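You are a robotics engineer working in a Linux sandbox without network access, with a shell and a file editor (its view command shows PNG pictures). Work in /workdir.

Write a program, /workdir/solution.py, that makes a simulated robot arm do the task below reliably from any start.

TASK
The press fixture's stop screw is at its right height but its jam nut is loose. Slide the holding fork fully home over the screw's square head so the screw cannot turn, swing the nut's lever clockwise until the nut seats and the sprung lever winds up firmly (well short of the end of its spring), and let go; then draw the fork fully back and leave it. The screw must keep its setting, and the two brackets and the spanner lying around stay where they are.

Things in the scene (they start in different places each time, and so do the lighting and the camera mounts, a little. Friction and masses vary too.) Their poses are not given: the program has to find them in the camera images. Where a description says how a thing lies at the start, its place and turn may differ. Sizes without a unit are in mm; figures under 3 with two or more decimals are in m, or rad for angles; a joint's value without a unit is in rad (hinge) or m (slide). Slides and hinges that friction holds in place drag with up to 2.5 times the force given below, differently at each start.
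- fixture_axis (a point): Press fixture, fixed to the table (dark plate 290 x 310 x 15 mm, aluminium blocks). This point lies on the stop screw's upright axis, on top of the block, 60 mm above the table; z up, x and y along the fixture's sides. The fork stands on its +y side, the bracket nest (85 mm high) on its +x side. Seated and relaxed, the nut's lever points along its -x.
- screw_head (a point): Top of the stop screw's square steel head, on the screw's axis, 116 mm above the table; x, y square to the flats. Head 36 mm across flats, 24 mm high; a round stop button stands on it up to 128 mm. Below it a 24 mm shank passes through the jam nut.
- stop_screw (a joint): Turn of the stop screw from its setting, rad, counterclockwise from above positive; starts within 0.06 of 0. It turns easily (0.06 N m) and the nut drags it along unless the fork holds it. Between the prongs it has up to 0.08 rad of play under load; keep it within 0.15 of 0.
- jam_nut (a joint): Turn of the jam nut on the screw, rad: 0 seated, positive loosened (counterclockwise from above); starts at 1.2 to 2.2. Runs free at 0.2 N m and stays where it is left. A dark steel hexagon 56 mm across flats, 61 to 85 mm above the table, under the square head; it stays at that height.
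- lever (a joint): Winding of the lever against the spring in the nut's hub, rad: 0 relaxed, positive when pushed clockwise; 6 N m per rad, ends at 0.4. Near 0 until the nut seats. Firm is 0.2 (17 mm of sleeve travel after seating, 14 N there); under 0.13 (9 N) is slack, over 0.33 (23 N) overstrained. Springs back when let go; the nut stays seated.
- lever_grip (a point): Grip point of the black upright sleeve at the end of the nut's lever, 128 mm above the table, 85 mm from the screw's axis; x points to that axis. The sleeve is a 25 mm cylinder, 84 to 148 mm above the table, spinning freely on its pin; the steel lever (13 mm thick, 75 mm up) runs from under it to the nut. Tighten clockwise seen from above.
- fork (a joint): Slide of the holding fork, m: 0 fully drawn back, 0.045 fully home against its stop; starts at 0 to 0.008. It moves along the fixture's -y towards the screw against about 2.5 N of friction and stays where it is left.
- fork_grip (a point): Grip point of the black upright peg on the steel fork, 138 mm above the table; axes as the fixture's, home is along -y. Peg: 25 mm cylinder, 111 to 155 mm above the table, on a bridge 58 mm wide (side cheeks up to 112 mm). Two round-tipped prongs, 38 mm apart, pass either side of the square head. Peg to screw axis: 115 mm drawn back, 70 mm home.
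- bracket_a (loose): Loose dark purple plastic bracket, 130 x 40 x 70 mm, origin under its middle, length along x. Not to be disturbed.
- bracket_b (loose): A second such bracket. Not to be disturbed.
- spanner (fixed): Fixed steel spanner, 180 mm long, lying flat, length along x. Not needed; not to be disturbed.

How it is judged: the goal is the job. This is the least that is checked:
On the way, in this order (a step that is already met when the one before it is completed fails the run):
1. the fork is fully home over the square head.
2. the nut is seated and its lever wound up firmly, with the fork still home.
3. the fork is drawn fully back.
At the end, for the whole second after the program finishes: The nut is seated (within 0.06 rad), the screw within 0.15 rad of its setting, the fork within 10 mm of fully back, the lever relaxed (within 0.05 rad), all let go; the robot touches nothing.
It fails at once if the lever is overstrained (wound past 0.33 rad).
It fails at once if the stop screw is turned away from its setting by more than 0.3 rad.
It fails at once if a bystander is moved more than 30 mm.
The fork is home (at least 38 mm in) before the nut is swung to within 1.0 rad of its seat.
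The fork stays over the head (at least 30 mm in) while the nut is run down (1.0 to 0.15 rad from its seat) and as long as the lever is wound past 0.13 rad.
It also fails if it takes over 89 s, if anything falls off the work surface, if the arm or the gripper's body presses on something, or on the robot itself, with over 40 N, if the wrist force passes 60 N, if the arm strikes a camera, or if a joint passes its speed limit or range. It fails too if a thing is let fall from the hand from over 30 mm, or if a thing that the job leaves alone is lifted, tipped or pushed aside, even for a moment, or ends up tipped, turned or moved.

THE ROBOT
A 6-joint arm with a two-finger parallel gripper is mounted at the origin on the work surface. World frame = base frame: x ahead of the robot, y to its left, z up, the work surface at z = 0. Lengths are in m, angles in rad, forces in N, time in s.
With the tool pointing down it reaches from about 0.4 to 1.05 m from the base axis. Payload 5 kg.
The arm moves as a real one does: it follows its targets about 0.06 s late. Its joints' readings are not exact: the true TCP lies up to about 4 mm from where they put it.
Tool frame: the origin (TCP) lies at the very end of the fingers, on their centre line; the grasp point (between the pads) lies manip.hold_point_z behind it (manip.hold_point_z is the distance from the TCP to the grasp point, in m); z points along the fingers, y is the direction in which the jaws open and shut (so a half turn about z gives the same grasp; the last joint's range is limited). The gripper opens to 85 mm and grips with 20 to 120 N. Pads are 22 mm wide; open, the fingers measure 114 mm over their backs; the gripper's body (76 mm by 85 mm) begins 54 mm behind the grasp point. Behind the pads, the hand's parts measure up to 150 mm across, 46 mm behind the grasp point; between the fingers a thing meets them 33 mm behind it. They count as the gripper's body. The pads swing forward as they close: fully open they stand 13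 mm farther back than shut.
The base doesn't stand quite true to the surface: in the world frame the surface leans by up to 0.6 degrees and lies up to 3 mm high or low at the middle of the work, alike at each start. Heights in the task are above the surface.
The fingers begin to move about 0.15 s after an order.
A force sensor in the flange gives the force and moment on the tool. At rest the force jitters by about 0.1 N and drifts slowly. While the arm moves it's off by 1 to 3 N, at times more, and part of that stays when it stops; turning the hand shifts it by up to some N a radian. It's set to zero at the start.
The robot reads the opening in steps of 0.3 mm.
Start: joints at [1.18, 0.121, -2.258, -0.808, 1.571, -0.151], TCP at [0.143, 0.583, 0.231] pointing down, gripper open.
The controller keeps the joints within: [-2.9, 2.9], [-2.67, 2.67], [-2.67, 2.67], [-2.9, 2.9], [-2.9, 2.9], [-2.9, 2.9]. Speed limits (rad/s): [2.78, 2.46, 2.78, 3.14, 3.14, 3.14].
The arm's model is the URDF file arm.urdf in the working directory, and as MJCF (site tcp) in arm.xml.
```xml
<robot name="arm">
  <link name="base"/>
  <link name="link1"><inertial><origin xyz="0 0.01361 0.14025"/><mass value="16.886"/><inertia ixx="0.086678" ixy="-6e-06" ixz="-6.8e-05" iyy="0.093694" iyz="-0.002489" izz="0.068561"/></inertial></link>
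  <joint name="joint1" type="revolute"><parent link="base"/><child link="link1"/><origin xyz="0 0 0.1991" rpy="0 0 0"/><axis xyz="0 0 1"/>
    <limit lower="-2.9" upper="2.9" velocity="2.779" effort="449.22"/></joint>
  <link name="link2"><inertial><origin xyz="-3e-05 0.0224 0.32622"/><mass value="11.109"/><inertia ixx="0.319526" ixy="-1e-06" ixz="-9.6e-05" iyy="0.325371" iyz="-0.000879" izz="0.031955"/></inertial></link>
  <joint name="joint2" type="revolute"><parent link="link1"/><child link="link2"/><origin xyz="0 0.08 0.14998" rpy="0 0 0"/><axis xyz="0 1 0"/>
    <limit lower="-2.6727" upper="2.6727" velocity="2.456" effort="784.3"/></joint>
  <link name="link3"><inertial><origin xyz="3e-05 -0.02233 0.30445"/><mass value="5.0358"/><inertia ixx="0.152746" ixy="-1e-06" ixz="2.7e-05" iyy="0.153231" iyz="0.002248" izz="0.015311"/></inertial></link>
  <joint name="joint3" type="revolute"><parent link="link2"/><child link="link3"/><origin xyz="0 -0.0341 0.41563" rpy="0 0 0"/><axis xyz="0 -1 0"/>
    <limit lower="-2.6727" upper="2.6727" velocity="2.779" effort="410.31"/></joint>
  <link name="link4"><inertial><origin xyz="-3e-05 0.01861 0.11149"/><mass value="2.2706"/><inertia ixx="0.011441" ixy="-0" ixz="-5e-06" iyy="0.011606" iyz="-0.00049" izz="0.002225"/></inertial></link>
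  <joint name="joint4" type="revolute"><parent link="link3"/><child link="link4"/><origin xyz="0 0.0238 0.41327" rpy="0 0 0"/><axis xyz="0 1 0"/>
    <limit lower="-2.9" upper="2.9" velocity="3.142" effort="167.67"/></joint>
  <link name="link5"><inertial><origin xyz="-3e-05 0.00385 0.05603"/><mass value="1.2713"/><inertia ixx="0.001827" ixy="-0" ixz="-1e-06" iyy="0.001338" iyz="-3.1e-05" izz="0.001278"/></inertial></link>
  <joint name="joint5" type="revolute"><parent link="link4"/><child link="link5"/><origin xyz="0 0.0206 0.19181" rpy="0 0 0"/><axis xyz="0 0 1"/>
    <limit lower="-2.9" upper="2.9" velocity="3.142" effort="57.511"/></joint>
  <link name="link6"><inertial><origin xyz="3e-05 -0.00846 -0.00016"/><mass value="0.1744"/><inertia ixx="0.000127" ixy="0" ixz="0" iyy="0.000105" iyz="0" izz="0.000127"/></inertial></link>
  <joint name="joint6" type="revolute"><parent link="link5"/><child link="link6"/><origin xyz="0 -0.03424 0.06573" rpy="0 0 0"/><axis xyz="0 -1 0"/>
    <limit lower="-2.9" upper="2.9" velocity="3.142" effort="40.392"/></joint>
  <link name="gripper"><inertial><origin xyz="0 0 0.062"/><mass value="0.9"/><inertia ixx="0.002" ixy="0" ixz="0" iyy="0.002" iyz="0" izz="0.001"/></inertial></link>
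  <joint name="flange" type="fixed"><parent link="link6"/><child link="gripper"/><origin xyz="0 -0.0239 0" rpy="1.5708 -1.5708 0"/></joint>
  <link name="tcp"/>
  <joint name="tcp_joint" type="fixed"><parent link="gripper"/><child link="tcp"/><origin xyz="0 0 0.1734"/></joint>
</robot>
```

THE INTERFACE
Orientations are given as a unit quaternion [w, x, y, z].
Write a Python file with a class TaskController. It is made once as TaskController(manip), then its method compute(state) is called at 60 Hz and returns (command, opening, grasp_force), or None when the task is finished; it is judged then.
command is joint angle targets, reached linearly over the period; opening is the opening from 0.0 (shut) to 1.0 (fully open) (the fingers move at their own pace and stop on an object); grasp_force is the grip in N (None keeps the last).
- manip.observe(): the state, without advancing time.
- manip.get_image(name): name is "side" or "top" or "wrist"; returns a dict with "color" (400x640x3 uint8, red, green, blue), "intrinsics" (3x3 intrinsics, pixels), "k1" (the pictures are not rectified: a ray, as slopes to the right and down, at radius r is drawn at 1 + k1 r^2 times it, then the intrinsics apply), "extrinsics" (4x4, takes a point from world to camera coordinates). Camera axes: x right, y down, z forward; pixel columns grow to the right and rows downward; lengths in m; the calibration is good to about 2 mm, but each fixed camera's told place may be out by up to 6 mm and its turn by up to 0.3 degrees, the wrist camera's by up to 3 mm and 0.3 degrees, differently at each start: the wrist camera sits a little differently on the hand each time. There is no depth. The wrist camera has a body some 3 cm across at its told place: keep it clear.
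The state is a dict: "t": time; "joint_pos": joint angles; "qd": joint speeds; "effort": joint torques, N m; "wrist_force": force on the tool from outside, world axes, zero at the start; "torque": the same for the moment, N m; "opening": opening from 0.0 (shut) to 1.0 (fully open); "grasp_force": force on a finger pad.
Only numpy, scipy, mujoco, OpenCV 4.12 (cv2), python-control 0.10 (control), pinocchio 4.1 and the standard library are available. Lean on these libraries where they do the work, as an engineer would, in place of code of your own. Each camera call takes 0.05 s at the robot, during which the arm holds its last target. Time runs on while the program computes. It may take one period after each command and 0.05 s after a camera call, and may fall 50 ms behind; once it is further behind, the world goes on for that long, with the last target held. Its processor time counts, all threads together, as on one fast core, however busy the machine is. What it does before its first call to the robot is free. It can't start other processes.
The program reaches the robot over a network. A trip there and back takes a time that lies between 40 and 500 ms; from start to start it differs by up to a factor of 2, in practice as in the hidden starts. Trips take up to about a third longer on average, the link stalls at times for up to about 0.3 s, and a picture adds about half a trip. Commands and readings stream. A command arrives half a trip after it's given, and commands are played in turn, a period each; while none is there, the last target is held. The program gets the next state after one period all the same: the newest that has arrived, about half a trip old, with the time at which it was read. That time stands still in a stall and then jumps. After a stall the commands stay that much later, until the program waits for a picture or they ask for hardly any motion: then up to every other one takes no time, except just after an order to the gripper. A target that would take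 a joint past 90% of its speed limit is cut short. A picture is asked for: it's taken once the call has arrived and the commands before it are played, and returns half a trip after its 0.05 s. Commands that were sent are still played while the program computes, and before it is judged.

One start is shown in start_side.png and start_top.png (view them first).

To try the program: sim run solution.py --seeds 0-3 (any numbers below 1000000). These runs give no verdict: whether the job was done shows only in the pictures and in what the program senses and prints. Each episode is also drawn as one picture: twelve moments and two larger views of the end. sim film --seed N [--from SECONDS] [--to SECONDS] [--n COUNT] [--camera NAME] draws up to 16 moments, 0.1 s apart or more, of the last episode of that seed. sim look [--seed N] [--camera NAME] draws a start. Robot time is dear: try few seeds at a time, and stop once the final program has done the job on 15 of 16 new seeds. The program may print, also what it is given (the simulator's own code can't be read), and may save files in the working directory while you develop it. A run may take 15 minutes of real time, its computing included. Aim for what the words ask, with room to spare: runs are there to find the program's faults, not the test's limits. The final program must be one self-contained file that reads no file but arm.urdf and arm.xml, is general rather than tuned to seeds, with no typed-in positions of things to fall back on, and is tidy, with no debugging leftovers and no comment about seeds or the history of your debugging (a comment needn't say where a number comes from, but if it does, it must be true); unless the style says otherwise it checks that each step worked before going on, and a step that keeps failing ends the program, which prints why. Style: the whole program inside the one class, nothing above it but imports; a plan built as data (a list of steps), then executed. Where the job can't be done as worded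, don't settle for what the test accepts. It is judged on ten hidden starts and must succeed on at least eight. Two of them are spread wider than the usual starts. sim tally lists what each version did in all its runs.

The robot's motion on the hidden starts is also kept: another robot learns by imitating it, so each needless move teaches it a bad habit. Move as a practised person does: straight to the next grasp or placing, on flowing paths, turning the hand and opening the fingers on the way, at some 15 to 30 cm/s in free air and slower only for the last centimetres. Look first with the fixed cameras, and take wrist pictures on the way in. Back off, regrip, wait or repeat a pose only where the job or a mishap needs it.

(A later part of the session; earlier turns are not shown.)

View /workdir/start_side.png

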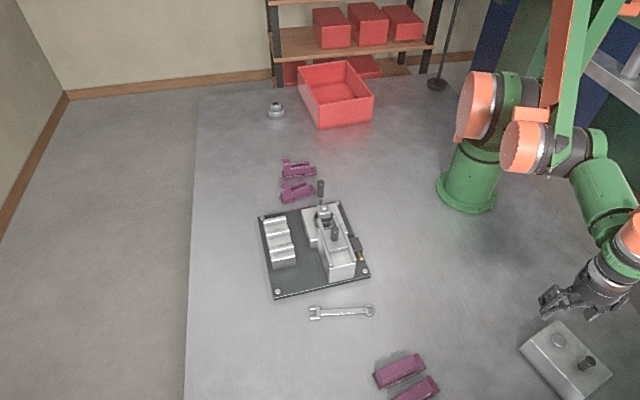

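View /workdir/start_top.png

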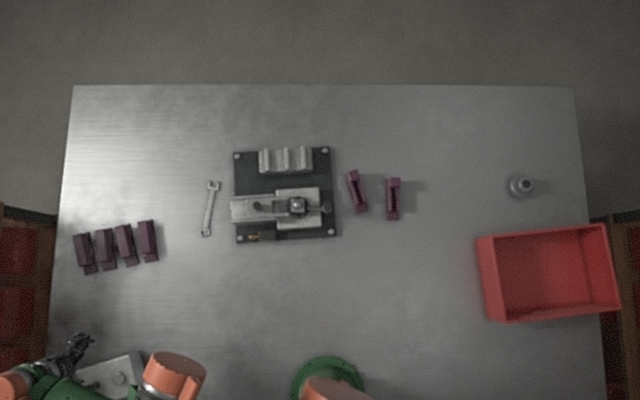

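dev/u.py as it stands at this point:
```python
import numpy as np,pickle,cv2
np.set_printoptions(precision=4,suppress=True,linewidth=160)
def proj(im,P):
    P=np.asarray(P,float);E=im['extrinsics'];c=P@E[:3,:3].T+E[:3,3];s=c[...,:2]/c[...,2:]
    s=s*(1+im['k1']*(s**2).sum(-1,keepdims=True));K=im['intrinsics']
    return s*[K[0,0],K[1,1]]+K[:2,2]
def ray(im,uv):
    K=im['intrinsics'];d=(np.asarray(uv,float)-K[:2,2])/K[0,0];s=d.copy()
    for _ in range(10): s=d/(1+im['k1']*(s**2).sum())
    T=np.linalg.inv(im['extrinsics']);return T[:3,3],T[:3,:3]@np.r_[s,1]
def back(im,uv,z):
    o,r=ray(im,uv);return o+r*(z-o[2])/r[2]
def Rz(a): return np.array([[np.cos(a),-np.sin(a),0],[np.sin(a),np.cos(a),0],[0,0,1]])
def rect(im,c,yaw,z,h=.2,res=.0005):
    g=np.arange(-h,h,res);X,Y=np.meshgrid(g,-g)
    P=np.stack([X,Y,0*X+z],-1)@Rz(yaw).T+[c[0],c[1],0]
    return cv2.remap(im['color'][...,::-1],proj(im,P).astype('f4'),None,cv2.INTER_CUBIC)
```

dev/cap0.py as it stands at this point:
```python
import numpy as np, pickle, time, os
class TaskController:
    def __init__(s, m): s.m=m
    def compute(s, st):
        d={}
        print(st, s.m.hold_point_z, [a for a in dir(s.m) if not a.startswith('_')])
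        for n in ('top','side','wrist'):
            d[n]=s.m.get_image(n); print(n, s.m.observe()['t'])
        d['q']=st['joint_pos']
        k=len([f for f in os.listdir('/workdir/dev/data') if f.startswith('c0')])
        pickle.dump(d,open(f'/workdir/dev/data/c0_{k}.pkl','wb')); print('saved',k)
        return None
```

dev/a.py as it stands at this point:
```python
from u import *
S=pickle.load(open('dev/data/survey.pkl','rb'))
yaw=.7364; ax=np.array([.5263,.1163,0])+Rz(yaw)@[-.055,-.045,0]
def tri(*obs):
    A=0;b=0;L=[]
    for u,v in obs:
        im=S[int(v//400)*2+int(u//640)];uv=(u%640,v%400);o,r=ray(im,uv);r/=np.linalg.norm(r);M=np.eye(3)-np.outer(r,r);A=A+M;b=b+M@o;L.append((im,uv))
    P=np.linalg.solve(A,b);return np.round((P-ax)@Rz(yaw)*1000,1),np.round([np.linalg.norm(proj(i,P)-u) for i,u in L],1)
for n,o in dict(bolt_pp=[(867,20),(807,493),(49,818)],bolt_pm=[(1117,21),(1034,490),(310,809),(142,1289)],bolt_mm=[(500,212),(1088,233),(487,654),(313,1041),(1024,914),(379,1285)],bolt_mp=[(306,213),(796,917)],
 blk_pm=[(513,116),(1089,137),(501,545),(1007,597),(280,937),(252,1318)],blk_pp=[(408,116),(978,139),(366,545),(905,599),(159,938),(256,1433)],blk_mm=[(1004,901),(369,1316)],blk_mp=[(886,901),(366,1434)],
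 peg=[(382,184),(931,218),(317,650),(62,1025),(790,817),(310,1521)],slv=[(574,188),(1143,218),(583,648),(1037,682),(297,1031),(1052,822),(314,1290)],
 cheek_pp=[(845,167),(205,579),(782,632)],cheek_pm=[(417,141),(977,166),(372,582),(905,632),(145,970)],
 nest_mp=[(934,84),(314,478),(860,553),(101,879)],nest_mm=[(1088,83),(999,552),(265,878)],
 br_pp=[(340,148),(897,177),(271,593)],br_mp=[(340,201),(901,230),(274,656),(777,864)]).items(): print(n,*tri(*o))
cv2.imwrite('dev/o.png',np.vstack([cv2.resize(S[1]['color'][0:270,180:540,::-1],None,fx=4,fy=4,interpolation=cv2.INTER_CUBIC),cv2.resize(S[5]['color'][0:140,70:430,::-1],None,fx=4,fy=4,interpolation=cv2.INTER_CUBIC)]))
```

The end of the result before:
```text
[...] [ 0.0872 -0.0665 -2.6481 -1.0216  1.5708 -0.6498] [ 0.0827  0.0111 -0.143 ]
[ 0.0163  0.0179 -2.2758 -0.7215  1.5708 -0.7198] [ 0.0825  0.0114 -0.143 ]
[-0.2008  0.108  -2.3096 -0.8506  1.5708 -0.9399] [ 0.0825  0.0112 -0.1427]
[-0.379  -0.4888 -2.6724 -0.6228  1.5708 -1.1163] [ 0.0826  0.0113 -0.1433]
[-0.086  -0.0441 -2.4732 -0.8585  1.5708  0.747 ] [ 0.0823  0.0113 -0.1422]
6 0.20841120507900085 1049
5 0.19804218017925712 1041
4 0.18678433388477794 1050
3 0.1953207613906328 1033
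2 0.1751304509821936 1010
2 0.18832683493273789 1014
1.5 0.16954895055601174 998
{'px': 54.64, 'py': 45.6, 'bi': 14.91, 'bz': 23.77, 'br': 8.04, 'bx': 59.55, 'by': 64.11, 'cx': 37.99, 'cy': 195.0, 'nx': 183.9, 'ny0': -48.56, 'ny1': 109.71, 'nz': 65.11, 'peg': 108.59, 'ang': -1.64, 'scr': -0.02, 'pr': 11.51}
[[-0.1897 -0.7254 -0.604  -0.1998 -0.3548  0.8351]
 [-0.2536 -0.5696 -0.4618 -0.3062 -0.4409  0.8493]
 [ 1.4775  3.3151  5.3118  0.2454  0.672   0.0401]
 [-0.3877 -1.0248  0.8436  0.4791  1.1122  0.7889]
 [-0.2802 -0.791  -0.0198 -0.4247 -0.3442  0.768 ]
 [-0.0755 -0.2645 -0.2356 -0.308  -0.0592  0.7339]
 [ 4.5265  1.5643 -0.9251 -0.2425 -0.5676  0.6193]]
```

```bash
cd /workdir; cat > solution.py <<'E'
import cv2
import mujoco
import numpy as np
from scipy.optimize import least_squares
from scipy.spatial.transform import Rotation


class TaskController:
    """Locks the jam nut of a press fixture's stop screw while a fork holds the screw.

    Places are given in the fixture's frame: origin on the screw's axis at table height.
    The hand keeps one attitude throughout, jaws along the fixture's y, so that the pads
    push squarely on the fork's peg and on the seated lever's free-spinning sleeve.
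    Every step is a generator that yields once per control period.
    """

    class StepFailed(Exception):
        """A step's check did not pass."""

    DT = 1 / 60
    TRIES = 3
    X, Y, Z = np.eye(3)

    # The fixture's shape, m. Boxes are (x min, x max, y min, y max, top).
    PLATE = (-0.090, 0.200, -0.110, 0.200, 0.015)
    BLOCK = (-0.060, 0.060, -0.0645, 0.0645, 0.060)
    GUIDE = (-0.038, 0.038, 0.060, 0.195, 0.112)
    NEST = (0.115, 0.185, -0.050, 0.110, 0.065)
    HEAD = (-0.018, 0.018, -0.018, 0.018, 0.116)
    BOLT_INSET, BOLT_RADIUS, BOLT_TOP = 0.015, 0.008, 0.0235
    HANDLE_RADIUS = 0.0125
    PEG_SPAN, SLEEVE_SPAN = (0.111, 0.155), (0.084, 0.148)
    PEG_BACK, PEG_HOME = 0.115, 0.070
    LEVER_RADIUS, LEVER_SPRING = 0.085, 6.0

    # Heights of the grasp point, m, and the fingers' settings.
    PEG_GRIP, SLEEVE_GRIP, CLEAR = 0.141, 0.132, 0.205
    VIEW = np.array([0.0, 0.100, 0.250])
    STROKE, OPEN, OPEN_WIDE, GRIP_FORCE = 0.085, 0.62, 0.85, 50.0

    def __init__(self, manip):
        self.manip = manip
        self.model = mujoco.MjModel.from_xml_path("arm.xml")
        self.data = mujoco.MjData(self.model)
        self.edges = self.fixture_edges()
        self.templates = self.fixture_templates()

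    # ---------------------------------------------------------------- vision

    MAP_CELL = 0.008

    def fixture_templates(self):
        """The fixture from above, dark plate and light blocks, at each of a set of turns."""
        ticks = np.arange(-27, 28) * self.MAP_CELL
        cells = np.stack(np.meshgrid(ticks, ticks, [0.0], indexing="ij"), -1)[:, :, 0]
        templates = []
        for yaw in np.radians(np.arange(-180, 180, 7.5)):
            points = cells @ self.turn(yaw * self.Z) + self.plate_centre()
            dark = self.over(points, self.PLATE)
            for box in (self.BLOCK, self.GUIDE, self.NEST):
                dark &= ~self.over(points, box)
            templates.append((yaw, cv2.GaussianBlur(-dark.astype(np.float32), None, 0.8)))
        return templates

    def fixture_edges(self):
        """Points on the fixed parts' top rims, their outward normals, and +1 if light inside."""
        rows = []
        for box, shade in ((self.PLATE, -1), (self.BLOCK, 1), (self.NEST, 1), (self.GUIDE, 1)):
            x0, x1, y0, y1, top = box
            for y in np.arange(y0 + 0.005, y1 - 0.004, 0.008):
                rows += [(x0, y, top, -1, 0, 0, shade), (x1, y, top, 1, 0, 0, shade)]
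            if box is not self.GUIDE:
                for x in np.arange(x0 + 0.005, x1 - 0.004, 0.008):
                    rows += [(x, y0, top, 0, -1, 0, shade), (x, y1, top, 0, 1, 0, shade)]
        x0, x1, y0, y1, _ = self.PLATE
        for x in (x0 + self.BOLT_INSET, x1 - self.BOLT_INSET):
            for y in (y0 + self.BOLT_INSET, y1 - self.BOLT_INSET):
                for normal in self.ring(16):
                    rows.append((*([x, y, self.BOLT_TOP] + self.BOLT_RADIUS * normal), *normal, 1))
        rows = np.array(rows)
        return rows[:, :3], rows[:, 3:6], rows[:, 6]

    def plate_centre(self):
        x0, x1, y0, y1, _ = self.PLATE
        return np.array([x0 + x1, y0 + y1, 0.0]) / 2

    @staticmethod
    def over(points, box):
        x, y = points[..., 0], points[..., 1]
        return (x > box[0]) & (x < box[1]) & (y > box[2]) & (y < box[3])

    @staticmethod
    def ring(count):
        angles = np.arange(count) * 2 * np.pi / count
        return np.stack([np.cos(angles), np.sin(angles), np.zeros(count)], -1)

    @staticmethod
    def turn(rotvec):
        return cv2.Rodrigues(np.asarray(rotvec, float))[0]

    def picture(self, camera):
        """A camera's picture, with its log brightness and the camera's place added."""
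        image = dict(self.manip.get_image(camera))
        grey = cv2.cvtColor(image["color"], cv2.COLOR_RGB2GRAY).astype(np.float32)
        image["level"] = cv2.GaussianBlur(np.log(grey + 20), None, 0.7)
        image["eye"] = np.linalg.inv(image["extrinsics"])[:3, 3]
        return image

    @staticmethod
    def project(image, points):
        pose, lens = np.asarray(image["extrinsics"]), np.asarray(image["intrinsics"])
        rays = points @ pose[:3, :3].T + pose[:3, 3]
        slopes = np.clip(rays[..., :2] / np.maximum(rays[..., 2:], 1e-3), -2, 2)
        slopes *= 1 + image["k1"] * np.sum(slopes**2, -1, keepdims=True)
        return slopes * np.diag(lens)[:2] + lens[:2, 2]

    @staticmethod
    def sample(image, pixels):
        return cv2.remap(image["level"], pixels.astype(np.float32), None, cv2.INTER_LINEAR,
                         borderMode=cv2.BORDER_REPLICATE)

    def contrast(self, image, pixels, normals, reach):
        """How much lighter the picture is just inside an outline than just outside it."""
        return self.sample(image, pixels - reach * normals) - self.sample(image, pixels + reach * normals)

    def outline(self, image, points, normals, tangents):
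        """Pixels and outward pixel normals of edge points given in the world."""
        pixels = self.project(image, points)
        across = (self.project(image, points + 1e-3 * tangents) - pixels)[..., ::-1] * [1, -1]
        outward = self.project(image, points + 1e-3 * normals) - pixels
        across *= np.sign(np.sum(across * outward, -1, keepdims=True))
        return pixels, across / (np.linalg.norm(across, axis=-1, keepdims=True) + 1e-9)

    def visible_edges(self, image, origin, axes):
        """The rim points that the camera sees against their background: in view and unhidden."""
        points, normals, shades = self.edges
        sight = (image["eye"] - origin) @ axes - points
        seen = (np.sum(sight * normals, 1) < 0) | (shades < 0)
        rays = points + np.linspace(0.002, 0.1, 20)[:, None, None] * sight / sight[:, 2:]
        for box in (self.BLOCK, self.GUIDE, self.NEST, self.HEAD):
            seen &= ~np.any(self.over(rays, box) & (rays[..., 2] < box[4]), 0)
        pixels = self.project(image, origin + points @ axes.T)
        seen &= np.all((pixels > 3) & (pixels < np.array(image["level"].shape[::-1]) - 4), 1)
        if seen.sum() < 40:
            raise self.StepFailed("too little of the fixture is in view")
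        return points[seen], normals[seen], shades[seen]

    def match_template(self, image):
        """Rough pose of the fixture, from a map of the table drawn from the picture."""
        xs, ys = np.arange(0.05, 1.2, self.MAP_CELL), np.arange(-0.8, 0.8, self.MAP_CELL)
        cells = np.stack(np.meshgrid(xs, ys, [0.04], indexing="ij"), -1)[:, :, 0]
        table = self.sample(image, self.project(image, cells))
        matches = []
        for yaw, template in self.templates:
            _, score, _, (col, row) = cv2.minMaxLoc(cv2.matchTemplate(table, template, cv2.TM_CCOEFF_NORMED))
            half = len(template) // 2
            matches.append((score, yaw, xs[row + half], ys[col + half]))
        score, yaw, x, y = max(matches)
        axes = self.turn(yaw * self.Z)
        return np.array([x, y, 0.0]) - axes @ self.plate_centre(), axes, score

    def search_edges(self, image, origin, axes):
        """The best of a grid of level poses about the given one, by contrast along the rims."""
        points, normals, shades = self.visible_edges(image, origin, axes)
        ticks = np.linspace(-0.02, 0.02, 17)
        shifts = np.stack(np.meshgrid(ticks, ticks), -1).reshape(-1, 2)
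        best = (-np.inf, origin, axes)
        for yaw in np.linspace(-0.08, 0.08, 11):
            turned = self.turn(yaw * self.Z) @ axes
            start = origin + (axes - turned) @ self.plate_centre()
            world, outward = start + points @ turned.T, normals @ turned.T
            pixels, across = self.outline(image, world, outward, np.cross(outward, self.Z))
            flow = [(self.project(image, world + 1e-3 * way) - pixels) / 1e-3 for way in (self.X, self.Y)]
            moved = pixels + np.tensordot(shifts, flow, 1)
            scores = np.tanh(5 * shades * self.contrast(image, moved, across, 1.8)).mean(1)
            if scores.max() > best[0]:
                best = (scores.max(), start + [*shifts[scores.argmax()], 0.0], turned)
        return best[1:]

    def fit_edges(self, image, origin, axes):
        """Full pose fitted to the picture's edges, and the share of rim points that agree with it."""
        points, normals, shades = self.visible_edges(image, origin, axes)
        points, normals = points @ axes.T, normals @ axes.T
        spread = np.array([0.02, 0.02, 0.006, 0.01, 0.01, 0.1])
        change = np.zeros(6)

        def placed(change):
            return origin + change[:3] + points @ self.turn(change[3:]).T

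        def misfit(change, found, across):
            return np.sum((self.project(image, placed(change)) - found) * across, 1)

        def residuals(change, found, across, usable):
            errors = misfit(change, found, across)[usable]
            return np.r_[errors / np.sqrt(1 + errors**2), 0.5 * change / spread]

        for window in (5.0, 3.0, 2.0):
            pixels, across = self.outline(image, placed(change), normals, np.cross(normals, self.Z))
            tried = pixels + np.linspace(-window, window, 31)[:, None, None] * across
            steps = shades * self.contrast(image, tried, across, 0.8)
            found, usable = tried[steps.argmax(0), np.arange(len(points))], steps.max(0) > 0.06
            change = least_squares(residuals, change, x_scale=spread, max_nfev=8,
                                   args=(found, across, usable)).x
        share = np.mean(usable & (np.abs(misfit(change, found, across)) < 1.0))
        return origin + change[:3], self.turn(change[3:]) @ axes, share

    def find_handle(self, image, places, span):
        """Which of the places best shows a black upright cylinder, and how clearly (0 to 1)."""
        radius = 0.96 * self.HANDLE_RADIUS
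        sight = (image["eye"] - self.origin) @ self.axes - places
        flank = np.cross(sight, self.Z)
        flank /= np.linalg.norm(flank, axis=1, keepdims=True)
        rim = np.broadcast_to(self.ring(24), (len(places), 24, 3))
        sides = np.repeat(np.stack([flank, -flank], 1), 8, 1)
        normals = np.concatenate([rim, sides], 1)
        tangents = np.concatenate([np.cross(rim, self.Z), np.broadcast_to(self.Z, sides.shape)], 1)
        heights = np.r_[np.full(24, span[1]), np.tile(np.linspace(span[0] + 0.012, span[1], 8), 2)]
        points = places[:, None] + radius * normals + heights[:, None] * self.Z
        silhouette = np.sum(normals * sight[:, None], -1) < 1e-6
        pixels, across = self.outline(image, self.origin + points @ self.axes.T,
                                      normals @ self.axes.T, tangents @ self.axes.T)
        darker = np.tanh(-5 * self.contrast(image, pixels, across, 1.5))
        scores = np.sum(darker * silhouette, 1) / silhouette.sum(1)
        return scores.argmax(), scores.max()

    def sleeve_place(self, angle):
        """The sleeve's axis with the lever the given angle counterclockwise from the fixture's -x."""
        return -self.LEVER_RADIUS * np.stack([np.cos(angle), np.sin(angle), 0 * angle], -1)
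E
cat > dev/vt.py <<'E'
import sys,time;sys.path.insert(0,'.')
from u import *
from solution import TaskController
class M:
    hold_point_z=.0187
    def get_image(s,n):return s.im
m=M();c=TaskController(m)
def draw(im,o,A):
    v=im['color'][...,::-1].copy()
    for p in c.project(im,o+c.visible_edges(im,o,A)[0]@A.T):v[int(round(p[1])),int(round(p[0]))]=(0,255,0)
    return v
yw=lambda A:round(np.arctan2(A[1,0],A[0,0]),4)
if __name__=='__main__':
  for k in (1,2,3,0):
    m.im=pickle.load(open(f'dev/data/c0_{k}.pkl','rb'))['top'];t=time.process_time();im=c.picture('');o,A,s=c.match_template(im);o2,A2=c.search_edges(im,o,A);print(o,yw(A),s,o2,yw(A2),time.process_time()-t)
  for m.im in pickle.load(open('dev/data/survey.pkl','rb')):
    t=time.process_time();im=c.picture('');o,A=c.search_edges(im,o2,A2);c.origin,c.axes,s=c.fit_edges(im,o,A)
    ys=np.arange(.065,.12,.0005);i,s1=c.find_handle(im,ys[:,None]*c.Y,c.PEG_SPAN);an=np.arange(-.4,2.6,.01);j,s2=c.find_handle(im,c.sleeve_place(an),c.SLEEVE_SPAN)
    print(o,c.origin,c.axes[:2,2],yw(c.axes),np.array([s,ys[i],s1,an[j],s2,time.process_time()-t]),c.origin+c.axes@[0,0,.14])
E
OMP_NUM_THREADS=1 python3 dev/vt.py; for s in $(seq 10 33); do f=$(sim look --seed $s --camera top | cut -d' ' -f2); mv $f dev/data/top_$s.png; done
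cat > dev/vt2.py <<'E'
from vt import *
b=pickle.load(open(f'dev/data/c0_1.pkl','rb'))['top'];V=[]
for s in range(10,34):
    m.im=dict(b,color=cv2.imread(f'dev/data/top_{s}.png')[...,::-1].copy());im=c.picture('');o,A,sc=c.match_template(im);o,A=c.search_edges(im,o,A);print(s,o,yw(A),round(sc,2),np.hypot(*o[:2]).round(3));V.append(draw(im,o,A)[60:340,130:510])
cv2.imwrite('dev/o.png',np.vstack([np.hstack(V[i:i+4]) for i in range(0,24,4)]))
E
python3 dev/vt2.py
```

View /workdir/dev/o.png

```text
[ 0.5052 -0.0452  0.    ] -0.2618 0.8022300004959106 [ 0.5067 -0.0483  0.    ] -0.2138 0.036904612999999975
[ 0.6536 -0.1334  0.    ] -0.1309 0.7383719682693481 [ 0.6542 -0.1369  0.    ] -0.1149 0.032026308
[0.563 0.003 0.   ] 0.0 0.7813184261322021 [0.5652 0.0004 0.    ] 0.048 0.030208098000000072
[0.5058 0.0508 0.    ] 0.6545 0.6277499794960022 [0.5138 0.0472 0.    ] 0.7345 0.03265048799999992
[0.515  0.0346 0.    ] [ 0.5154  0.0349 -0.0002] [-0.0008  0.0008] 0.7449 [0.8452 0.1095 0.7329 1.48   0.4646 0.0351] [0.5153 0.035  0.1398]
[0.515  0.0346 0.    ] [ 0.5154  0.0347 -0.0006] [-0.0027  0.    ] 0.7441 [0.7459 0.109  0.8236 1.49   0.8337 0.0322] [0.515  0.0347 0.1394]
[0.515  0.0346 0.    ] [ 0.5156  0.0352 -0.    ] [ 0.0001 -0.003 ] 0.7438 [0.8425 0.1085 0.4836 1.49   0.8657 0.0287] [0.5156 0.0348 0.14  ]
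[0.5138 0.0347 0.    ] [ 0.5153  0.0344 -0.0003] [ 0.0034 -0.0004] 0.7443 [0.6762 0.108  0.5024 1.5    0.8816 0.035 ] [0.5158 0.0343 0.1397]
[0.515  0.0346 0.    ] [ 0.5154  0.0344 -0.0005] [ 0.0047 -0.0004] 0.7453 [0.8788 0.109  0.757  0.26   0.4778 0.0296] [0.516  0.0344 0.1395]
[0.5138 0.0347 0.    ] [ 0.5149  0.035  -0.0001] [0.0021 0.0102] 0.744 [0.8261 0.108  0.4932 1.47   0.7099 0.0258] [0.5152 0.0364 0.1399]
[0.5175 0.0396 0.    ] [ 0.5173  0.0394 -0.0005] [-0.0014 -0.0044] 0.7439 [0.6904 0.109  0.7571 1.48   0.4182 0.0346] [0.5171 0.0388 0.1395]
10 [ 0.641  -0.1242  0.    ] -0.5556 0.7 0.653
11 [ 0.4703 -0.0486  0.    ] -0.3767 0.74 0.473
12 [0.6645 0.1227 0.    ] 0.1629 0.58 0.676
13 [0.6805 0.1205 0.    ] 0.0 0.53 0.691
14 [ 0.6634 -0.1635  0.    ] -0.1629 0.74 0.683
15 [ 0.6958 -0.0361  0.    ] -0.016 0.58 0.697
16 [ 0.5244 -0.0595  0.    ] -0.1629 0.73 0.528
17 [ 0.605  -0.1165  0.    ] -0.1469 0.78 0.616
18 [0.6245 0.0668 0.    ] -0.6545 0.62 0.628
19 [0.4652 0.1043 0.    ] -0.2618 0.66 0.477
20 [ 0.6012 -0.0132  0.    ] -0.2618 0.79 0.601
21 [ 0.5311 -0.0244  0.    ] -0.1309 0.74 0.532
22 [ 0.6049 -0.1556  0.    ] 0.3767 0.78 0.625
23 [ 0.6446 -0.0272  0.    ] -0.032 0.74 0.645
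24 [ 0.5449 -0.0318  0.    ] -0.048 0.79 0.546
25 [ 0.483 -0.109  0.   ] 0.0 0.78 0.495
26 [ 0.5223 -0.0736  0.    ] -0.016 0.74 0.527
27 [ 0.6803 -0.0638  0.    ] -0.4247 0.78 0.683
28 [ 0.5551 -0.0514  0.    ] -0.4087 0.82 0.558
29 [ 0.4947 -0.0572  0.    ] -0.3607 0.77 0.498
30 [ 0.5723 -0.1692  0.    ] 0.3258 0.76 0.597
31 [ 0.6018 -0.0918  0.    ] 0.08 0.75 0.609
32 [ 0.6715 -0.1345  0.    ] -0.3258 0.71 0.685
33 [0.4938 0.0595 0.    ] -0.1949 0.74 0.497
```

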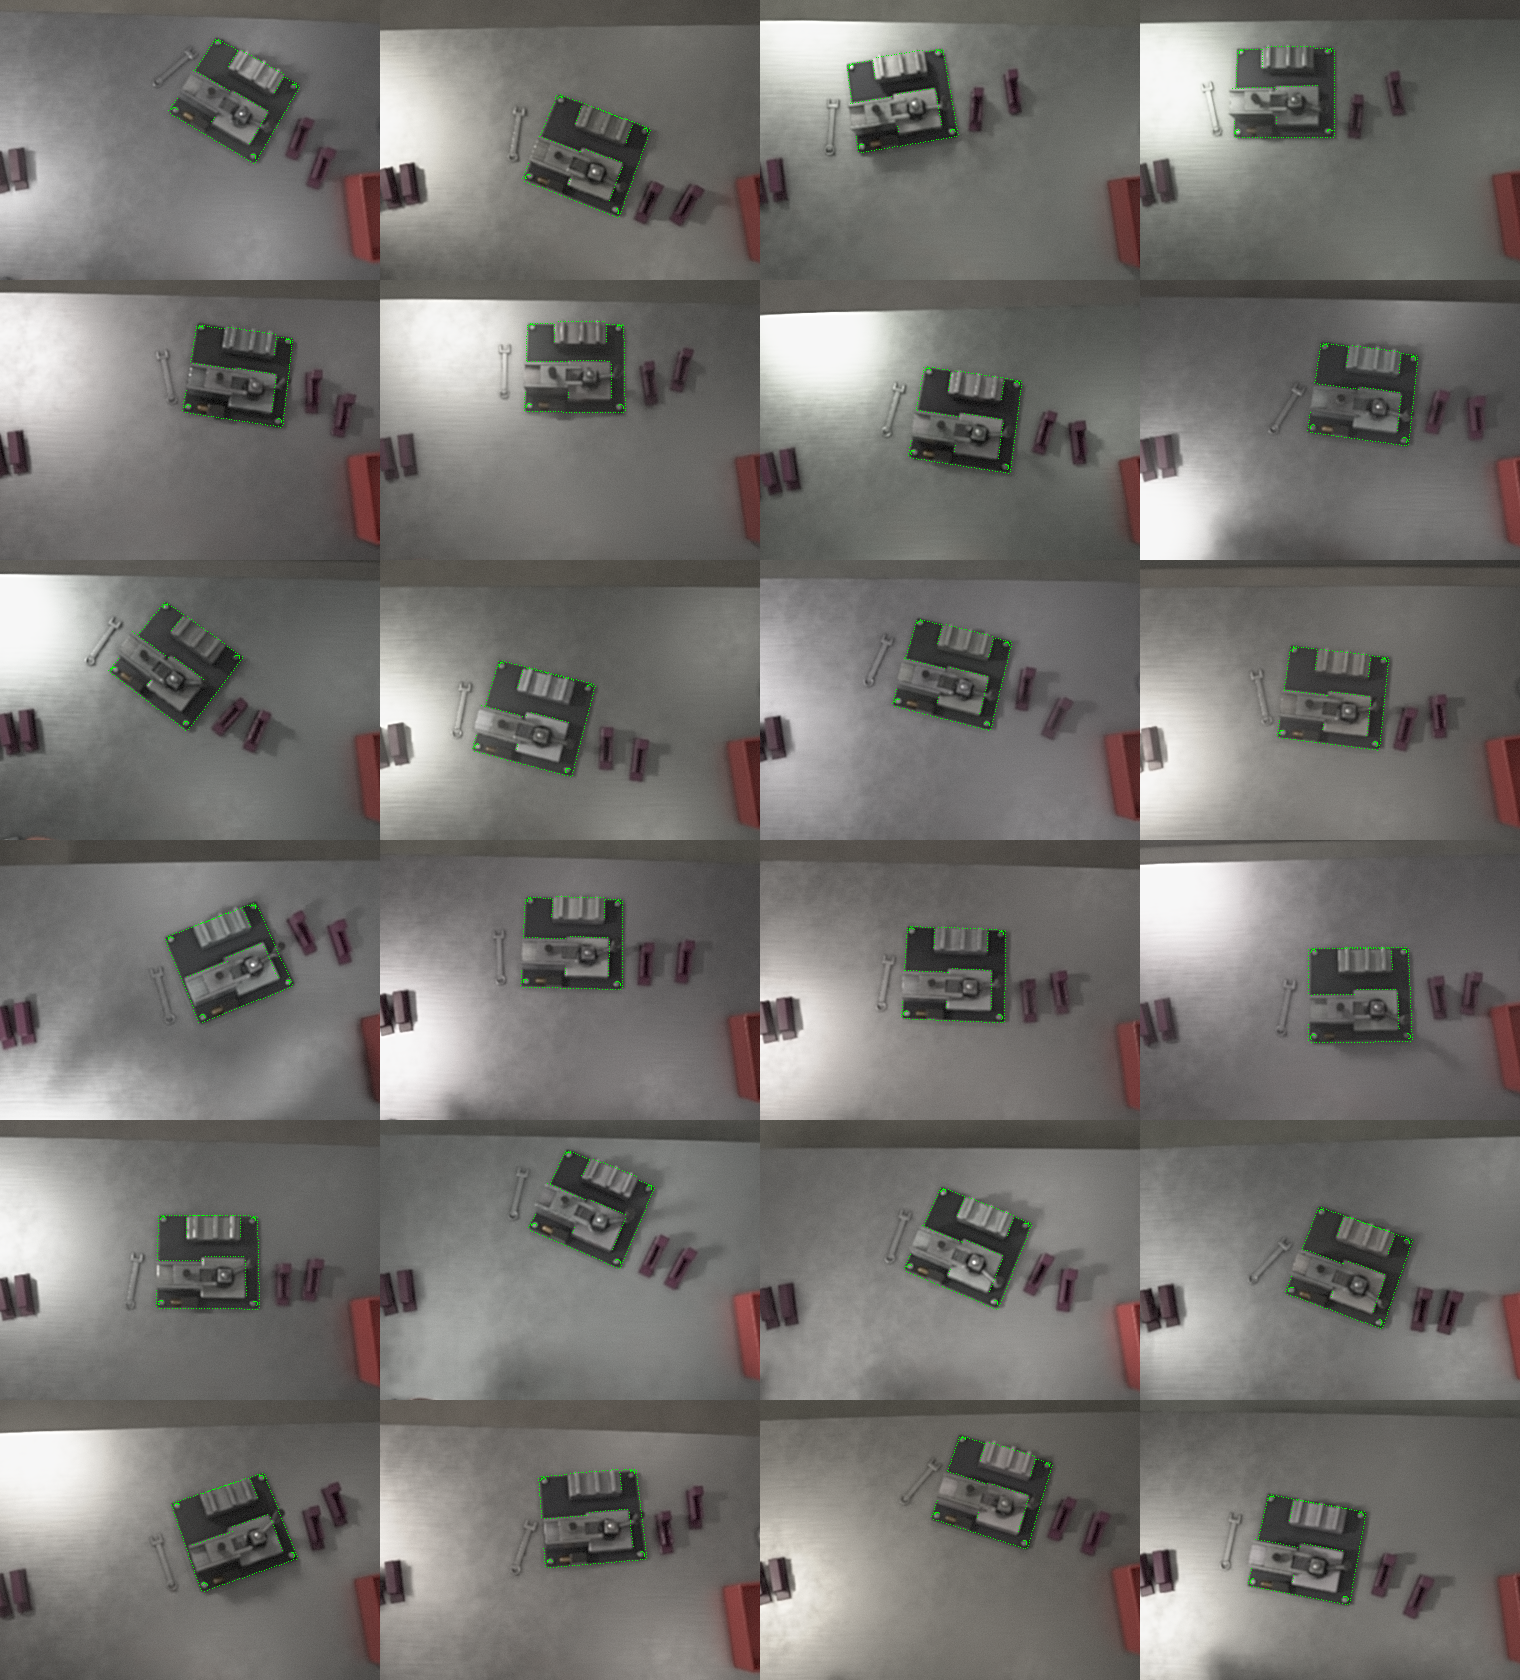

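```bash
cd /workdir; python3 - <<'E'
s=open('solution.py').read()
s=s.replace('''        self.templates = self.fixture_templates()
''','''        self.templates = self.fixture_templates()
        self.plan = [
            # name, action, remedy that is run before the action is tried again
            ("find the fixture", self.find_fixture, None),
            ("look from the wrist", self.survey, self.shift_view),
            ("grip the fork", self.grip_peg, self.look_again),
            ("slide the fork home", self.push_fork, self.ease_fork),
            ("let the fork go", self.release, None),
            ("grip the lever", self.grip_sleeve, self.look_again),
            ("seat the nut", self.tighten, self.regrip_sleeve),
            ("let the lever go", self.release_lever, None),
            ("grip the fork again", self.grip_peg, self.look_again),
            ("draw the fork back", self.draw_fork, self.regrip_peg),
            ("leave the fork", self.release, None),
            ("check the result", self.inspect, self.shift_view),
        ]
        self.periods = self.execute()
        self.view = self.VIEW.copy()
        self.state = self.joints = None
        self.opening = 1.0
        self.forces = deque(maxlen=4)
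        self.stale = 0

    def compute(self, state):
        if self.state is None:
            self.joints = np.array(state["joint_pos"])
        fresh = self.state is None or state["t"] > self.state["t"]
        self.stale = 0 if fresh else self.stale + 1
        self.state = state
        if fresh:
            self.forces.append(state["wrist_force"])
        for _ in self.periods:
            return self.joints.copy(), self.opening, self.GRIP_FORCE
        return None

    def execute(self):
        for name, action, remedy in self.plan:
            for attempt in range(self.TRIES):
                try:
                    if attempt and remedy:
                        yield from remedy()
                    yield from action()
                    break
                except self.StepFailed as reason:
                    print(f"Could not {name}: {reason}.")
            else:
                print(f"Stopping: '{name}' failed {self.TRIES} times.")
                return
        print("Done: the nut is seated and the fork drawn back.")

    def require(self, condition, reason):
        if not condition:
            raise self.StepFailed(reason)

    # ----------------------------------------------------------------- steps

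    def find_fixture(self):
        image = self.picture("top")
        origin, axes, score = self.match_template(image)
        self.require(score > 0.3, "nothing on the table looks like it")
        self.origin, self.axes = self.search_edges(image, origin, axes)
        self.choose_attitude()
        yield

    def survey(self):
        yield from self.glide([self.view], self.OPEN)
        yield from self.pause(0.1)
        self.read_scene()

    def shift_view(self):
        self.view += [-0.01, -0.04, 0.01]
        yield from self.glide([self.view], self.OPEN)

    def look_again(self):
        yield from self.release_lever()
        yield from self.glide([self.above(self.target(), self.CLEAR), self.view], self.OPEN)
        yield from self.pause(0.1)
        self.read_scene()

    def grip_peg(self):
        yield from self.grip(np.array([0.0, min(self.peg, self.PEG_BACK - 0.004), self.PEG_GRIP]))

    def grip_sleeve(self):
        yield from self.grip(self.above(self.sleeve_place(self.lever), self.SLEEVE_GRIP))

    def regrip_peg(self):
        yield from self.look_again()
        yield from self.grip_peg()

    def regrip_sleeve(self):
        yield from self.look_again()
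        yield from self.grip_sleeve()

    def grip(self, place):
        start = self.target()
        rise = [self.above(start, self.CLEAR)] if start[2] < self.CLEAR else []
        yield from self.glide(rise + [self.above(place, self.CLEAR), place], self.OPEN)
        self.opening = 0.0
        width = 2 * self.HANDLE_RADIUS
        for _ in range(int(3 / self.DT)):
            if self.gap() > width + 0.012:
                self.tare = np.mean(self.forces, 0)
            if self.gap() < width - 0.006 or (self.gap() < width + 0.003 and self.state["grasp_force"] > 20):
                break
            yield
        self.require_hold()

    def require_hold(self):
        self.require(abs(self.gap() - 2 * self.HANDLE_RADIUS) < 0.004,
                     f"the fingers stand {1e3 * self.gap():.0f} mm apart, not on the handle")

    def release(self, opening=OPEN):
        self.opening = opening
        for _ in range(int(3 / self.DT)):
            if self.state["opening"] > opening - 0.15:
                return
            yield
        raise self.StepFailed("the fingers do not open")

    def release_lever(self):
        yield from self.release(self.OPEN_WIDE)

    def slide_fork(self, stop):
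        place = self.target()
        way = np.sign(stop - place[1])
        speed = 0.0
        while -way * self.force()[1] < 12:
            self.require_hold()
            left = way * (stop - place[1])
            self.require(left > -0.012, "the fork meets no stop")
            wanted = min(0.06, max(0.008, 4 * (left - 0.002))) * (self.stale < 4)
            speed += np.clip(wanted - speed, -0.5 * self.DT, 0.3 * self.DT)
            place[1] += way * speed * self.DT
            yield self.aim(place)
        yield from self.pause(0.5)
        self.peg = self.measured()[1]
        self.require(abs(self.peg - stop) < 0.006, "it sticks")

    def push_fork(self):
        yield from self.slide_fork(self.PEG_HOME)

    def ease_fork(self):
        yield from self.glide([self.target() + 0.005 * self.Y], 0.0)

    def draw_fork(self):
        yield from self.slide_fork(self.PEG_BACK)

    def tighten(self):
        angle, speed, give = self.lever, 0.0, 0.0
        while True:
            self.require_hold()
            outward = self.sleeve_place(angle) / self.LEVER_RADIUS
            push = self.force() @ np.cross(self.Z, outward)
            if push > 13 or angle < -0.33:
                break
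            wanted = min(1.0, max(0.1, 2.5 * (angle + 0.15))) * (self.stale < 4)
            speed += np.clip(wanted - speed, -6 * self.DT, 3 * self.DT)
            angle -= speed * self.DT
            yield self.aim(self.above(self.sleeve_place(angle), self.SLEEVE_GRIP))
        yield from self.pause(0.5)

    def inspect(self):
        yield from self.glide([self.above(self.target(), self.view[2])], self.OPEN)
        yield from self.pause(0.1)
        self.read_scene()

    def read_scene(self):
        image = self.picture("wrist")
        origin, axes, share = self.fit_edges(image, *self.search_edges(image, self.origin, self.axes))
        self.require(share > 0.45, "the fixture's edges do not fit the wrist picture")
        self.origin, self.axes = origin, axes
        slides, angles = np.arange(0.066, 0.119, 0.0005), np.arange(-0.4, 2.5, 0.01)
        peg, peg_score = self.find_handle(image, slides[:, None] * self.Y, self.PEG_SPAN)
        sleeve, sleeve_score = self.find_handle(image, self.sleeve_place(angles), self.SLEEVE_SPAN)
        self.peg, self.lever = slides[peg], angles[sleeve]

    # ---------------------------------------------------------------- motion

    def hand_pose(self, joints):
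        """World place of the grasp point, and the tool's axes."""
        self.data.qpos[:] = joints
        mujoco.mj_kinematics(self.model, self.data)
        axes = self.data.site_xmat[0].reshape(3, 3).copy()
        return self.data.site_xpos[0] + self.hold_depth * axes[:, 2], axes

    def solve(self, place, axes, joints):
        """Joint angles near the given ones that bring the grasp point to a world pose."""
        jacobian = np.zeros((6, 6))
        for _ in range(30):
            now, now_axes = self.hand_pose(joints)
            error = np.r_[place - now, Rotation.from_matrix(axes @ now_axes.T).as_rotvec()]
            if np.abs(error).max() < 1e-6:
                break
            mujoco.mj_comPos(self.model, self.data)
            mujoco.mj_jac(self.model, self.data, jacobian[:3], jacobian[3:], now, self.model.site_bodyid[0])
            step = np.linalg.solve(jacobian.T @ jacobian + 1e-6 * np.eye(6), jacobian.T @ error)
            joints = joints + step / max(1.0, np.abs(step).max() / 0.3)
        return joints

    def choose_attitude(self):
        """Lean the hand about the jaws' axis no more than the elbow's range asks for."""
        places = [self.VIEW, [0.0, self.PEG_BACK, self.PEG_GRIP], [0.0, self.PEG_HOME, self.PEG_GRIP]]
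        places += [self.above(self.sleeve_place(angle), self.SLEEVE_GRIP) for angle in (-0.3, 0.3, 1.0, 2.2)]
        joints = self.joints
        for lean in np.radians([0, 3, 6, 9, 12, 16, 20, 25]):
            self.attitude = self.turn(lean * self.Y) @ np.diag([1.0, -1.0, -1.0])
            for place in places:
                joints = self.solve(self.origin + self.axes @ place, self.axes @ self.attitude, joints)
                if np.any(np.abs(joints) > self.model.jnt_range[:, 1] - 0.08):
                    break
            else:
                return
        raise self.StepFailed("it stands outside the arm's range")

    def target(self):
        return (self.hand_pose(self.joints)[0] - self.origin) @ self.axes

    def measured(self):
        return (self.hand_pose(self.state["joint_pos"])[0] - self.origin) @ self.axes

    def force(self):
        return (np.mean(self.forces, 0) - self.tare) @ self.axes

    def gap(self):
        return self.state["opening"] * self.STROKE

    @staticmethod
    def above(place, height):
        return np.array([place[0], place[1], height])

    def aim(self, place, twist=(0.0, 0.0, 0.0)):
        self.joints = self.solve(self.origin + self.axes @ place,
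                                 self.turn(twist) @ self.axes @ self.attitude, self.joints)

    def pause(self, seconds):
        yield from range(round(seconds / self.DT))

    def glide(self, corners, opening):
        """Flow past the corners to the last one, as overlapping minimum-jerk strokes.

        The hand turns to its working attitude, and the fingers take the opening, on the way.
        """
        start = self.target()
        strokes = np.diff([start, *corners], axis=0)
        lengths = np.linalg.norm(strokes, axis=1)
        durations = np.maximum(lengths / 0.22, 0.15 + 1.7 * np.sqrt(lengths))
        overlaps = 0.5 * np.minimum(durations[:-1], durations[1:])
        begins = np.r_[0.0, np.cumsum(durations[:-1] - overlaps)]
        twist = Rotation.from_matrix(self.hand_pose(self.joints)[1] @ (self.axes @ self.attitude).T).as_rotvec()
        for time in np.arange(self.DT, begins[-1] + durations[-1] + self.DT, self.DT):
            phase = np.clip((time - begins) / durations, 0, 1)
            done = phase**3 * (10 - 15 * phase + 6 * phase**2)
            if done[0] > 0.8:
                self.opening = opening
            yield self.aim(start + done @ strokes, (1 - done[0]) * twist)
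''').replace('import cv2\n','from collections import deque\n\nimport cv2\n',1).replace('''        self.model = mujoco''','''        self.hold_depth = manip.hold_point_z
        self.model = mujoco''').replace('np.linspace(-0.08, 0.08, 11)','np.linspace(-0.12, 0.12, 15)')
open('solution.py','w').write(s)
E
cat > dev/wrap.py <<'E'

import pickle,time as _t
Base=TaskController
class TaskController(Base):
    def __init__(s,m):
        super().__init__(m); s.L=[]; s.I=[]; s.step=''
        def w(n,a):
            def g():
                s.step=n; yield from a()
                print(f"{s.state['t']:.2f} {n}", np.round(s.measured()*1e3,1), np.round(s.force(),1) if getattr(s,'tare',None) is not None else '')
            return g
        s.plan[:]=[(n,w(n,a),r) for n,a,r in s.plan]
    def picture(s,c):
        im=super().picture(c); s.I.append((c,im,getattr(s,'origin',None),getattr(s,'axes',None))); return im
    def read_scene(s,*a):
        r=super().read_scene(*a); print('   scene',np.round(s.origin,4),'yaw %.2f peg %.4f lever %.2f lean %.2f'%(np.arctan2(s.axes[1,0],s.axes[0,0]),s.peg,s.lever,s.attitude[0,2])); return r
    def compute(s,st):
        r=super().compute(st)
        s.L.append((s.step,st,s.joints.copy(),s.opening,s.origin.copy(),s.axes,getattr(s,'tare',None)))
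        if r is None:
            n='r_%d_%d'%(round(s.L[0][4][0]*1e3),round(s.L[0][4][1]*1e3))+'_%d'%len(s.L); print('log',n)
            pickle.dump((s.L,[(c,{k:im[k] for k in('color','intrinsics','k1','extrinsics')},o,a) for c,im,o,a in s.I]),open(f'/workdir/dev/data/{n}.pkl','wb'))
        return r
E
cat > dev/run.sh <<'E'
cd /workdir; cat solution.py dev/wrap.py > dev/logged.py; sim run dev/logged.py --seeds $1
E
cat > dev/pl.py <<'E'
from vt import *
import glob,os,matplotlib;matplotlib.use('Agg');import matplotlib.pyplot as P
fs=sorted(glob.glob('dev/data/r_*'),key=os.path.getmtime)[-int(sys.argv[1]):] if sys.argv[1].isdigit() else [f'dev/data/{a}.pkl' for a in sys.argv[1:]]
f,AX=P.subplots(5,len(fs),figsize=(19,13),squeeze=False,sharex='col')
for fn,ax in zip(fs,AX.T):
    L,I=pickle.load(open(fn,'rb'));t=np.array([l[1]['t'] for l in L]);k=[l[0] for l in L].index('grip the fork');o,A=L[k][4:6]
    C=np.array([(c.hand_pose(l[2])[0]-o)@A for l in L])*1e3;Q=np.array([(c.hand_pose(l[1]['joint_pos'])[0]-o)@A for l in L])*1e3
    F=np.array([(l[1]['wrist_force']-(0 if l[6] is None else l[6]))@A for l in L])
    ax[0].plot(t,Q);ax[0].set_ylim(-100,260);ax[1].plot(t,C-Q);ax[1].set_ylim(-10,10);ax[2].plot(t,F);ax[3].plot(t,[(l[1]['opening']*85,l[3]*85,l[1]['grasp_force']) for l in L]);ax[4].plot(t[1:],np.linalg.norm(np.diff(C,axis=0),axis=1)*60);ax[0].set_title(fn)
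    for a in ax:
        a.grid()
        for i in range(1,len(L)):
            if L[i][0]!=L[i-1][0]:a.axvline(t[i],c='k',lw=.6)
P.tight_layout();P.savefig('dev/o.png',dpi=95)
E
sh dev/run.sh 1; python3 dev/pl.py 1
```

View /workdir/dev/o.png

```text
seed 1: ran (11.72 s)
  peaks (forces smoothed over 0.04 s; joint_speed as a share of its limit): {'wrist_N': 1.7, 'joint_speed': 0.3}
  printed:
    0.13 find the fixture [ 86.5 646.  212.2] 
       scene [5.157e-01 3.540e-02 3.000e-04] yaw 0.74 peg 0.1080 lever 1.49 lean -0.28
    2.76 look from the wrist [  7.8 110.2 249.5] 
    Could not grip the fork: the fingers stand 18 mm apart, not on the handle.
       scene [ 5.157e-01  3.500e-02 -2.000e-04] yaw 0.74 peg 0.1085 lever 1.49 lean -0.28
    Could not grip the fork: the fingers stand 17 mm apart, not on the handle.
       scene [5.157e-01 3.550e-02 4.000e-04] yaw 0.75 peg 0.1080 lever 1.49 lean -0.28
    Could not grip the fork: the fingers stand 17 mm apart, not on the handle.
    Stopping: 'grip the fork' failed 3 times.
    log r_514_47_588
seed 1 drawn, picture: /workdir/pics/film_6_1.png
1 run
```

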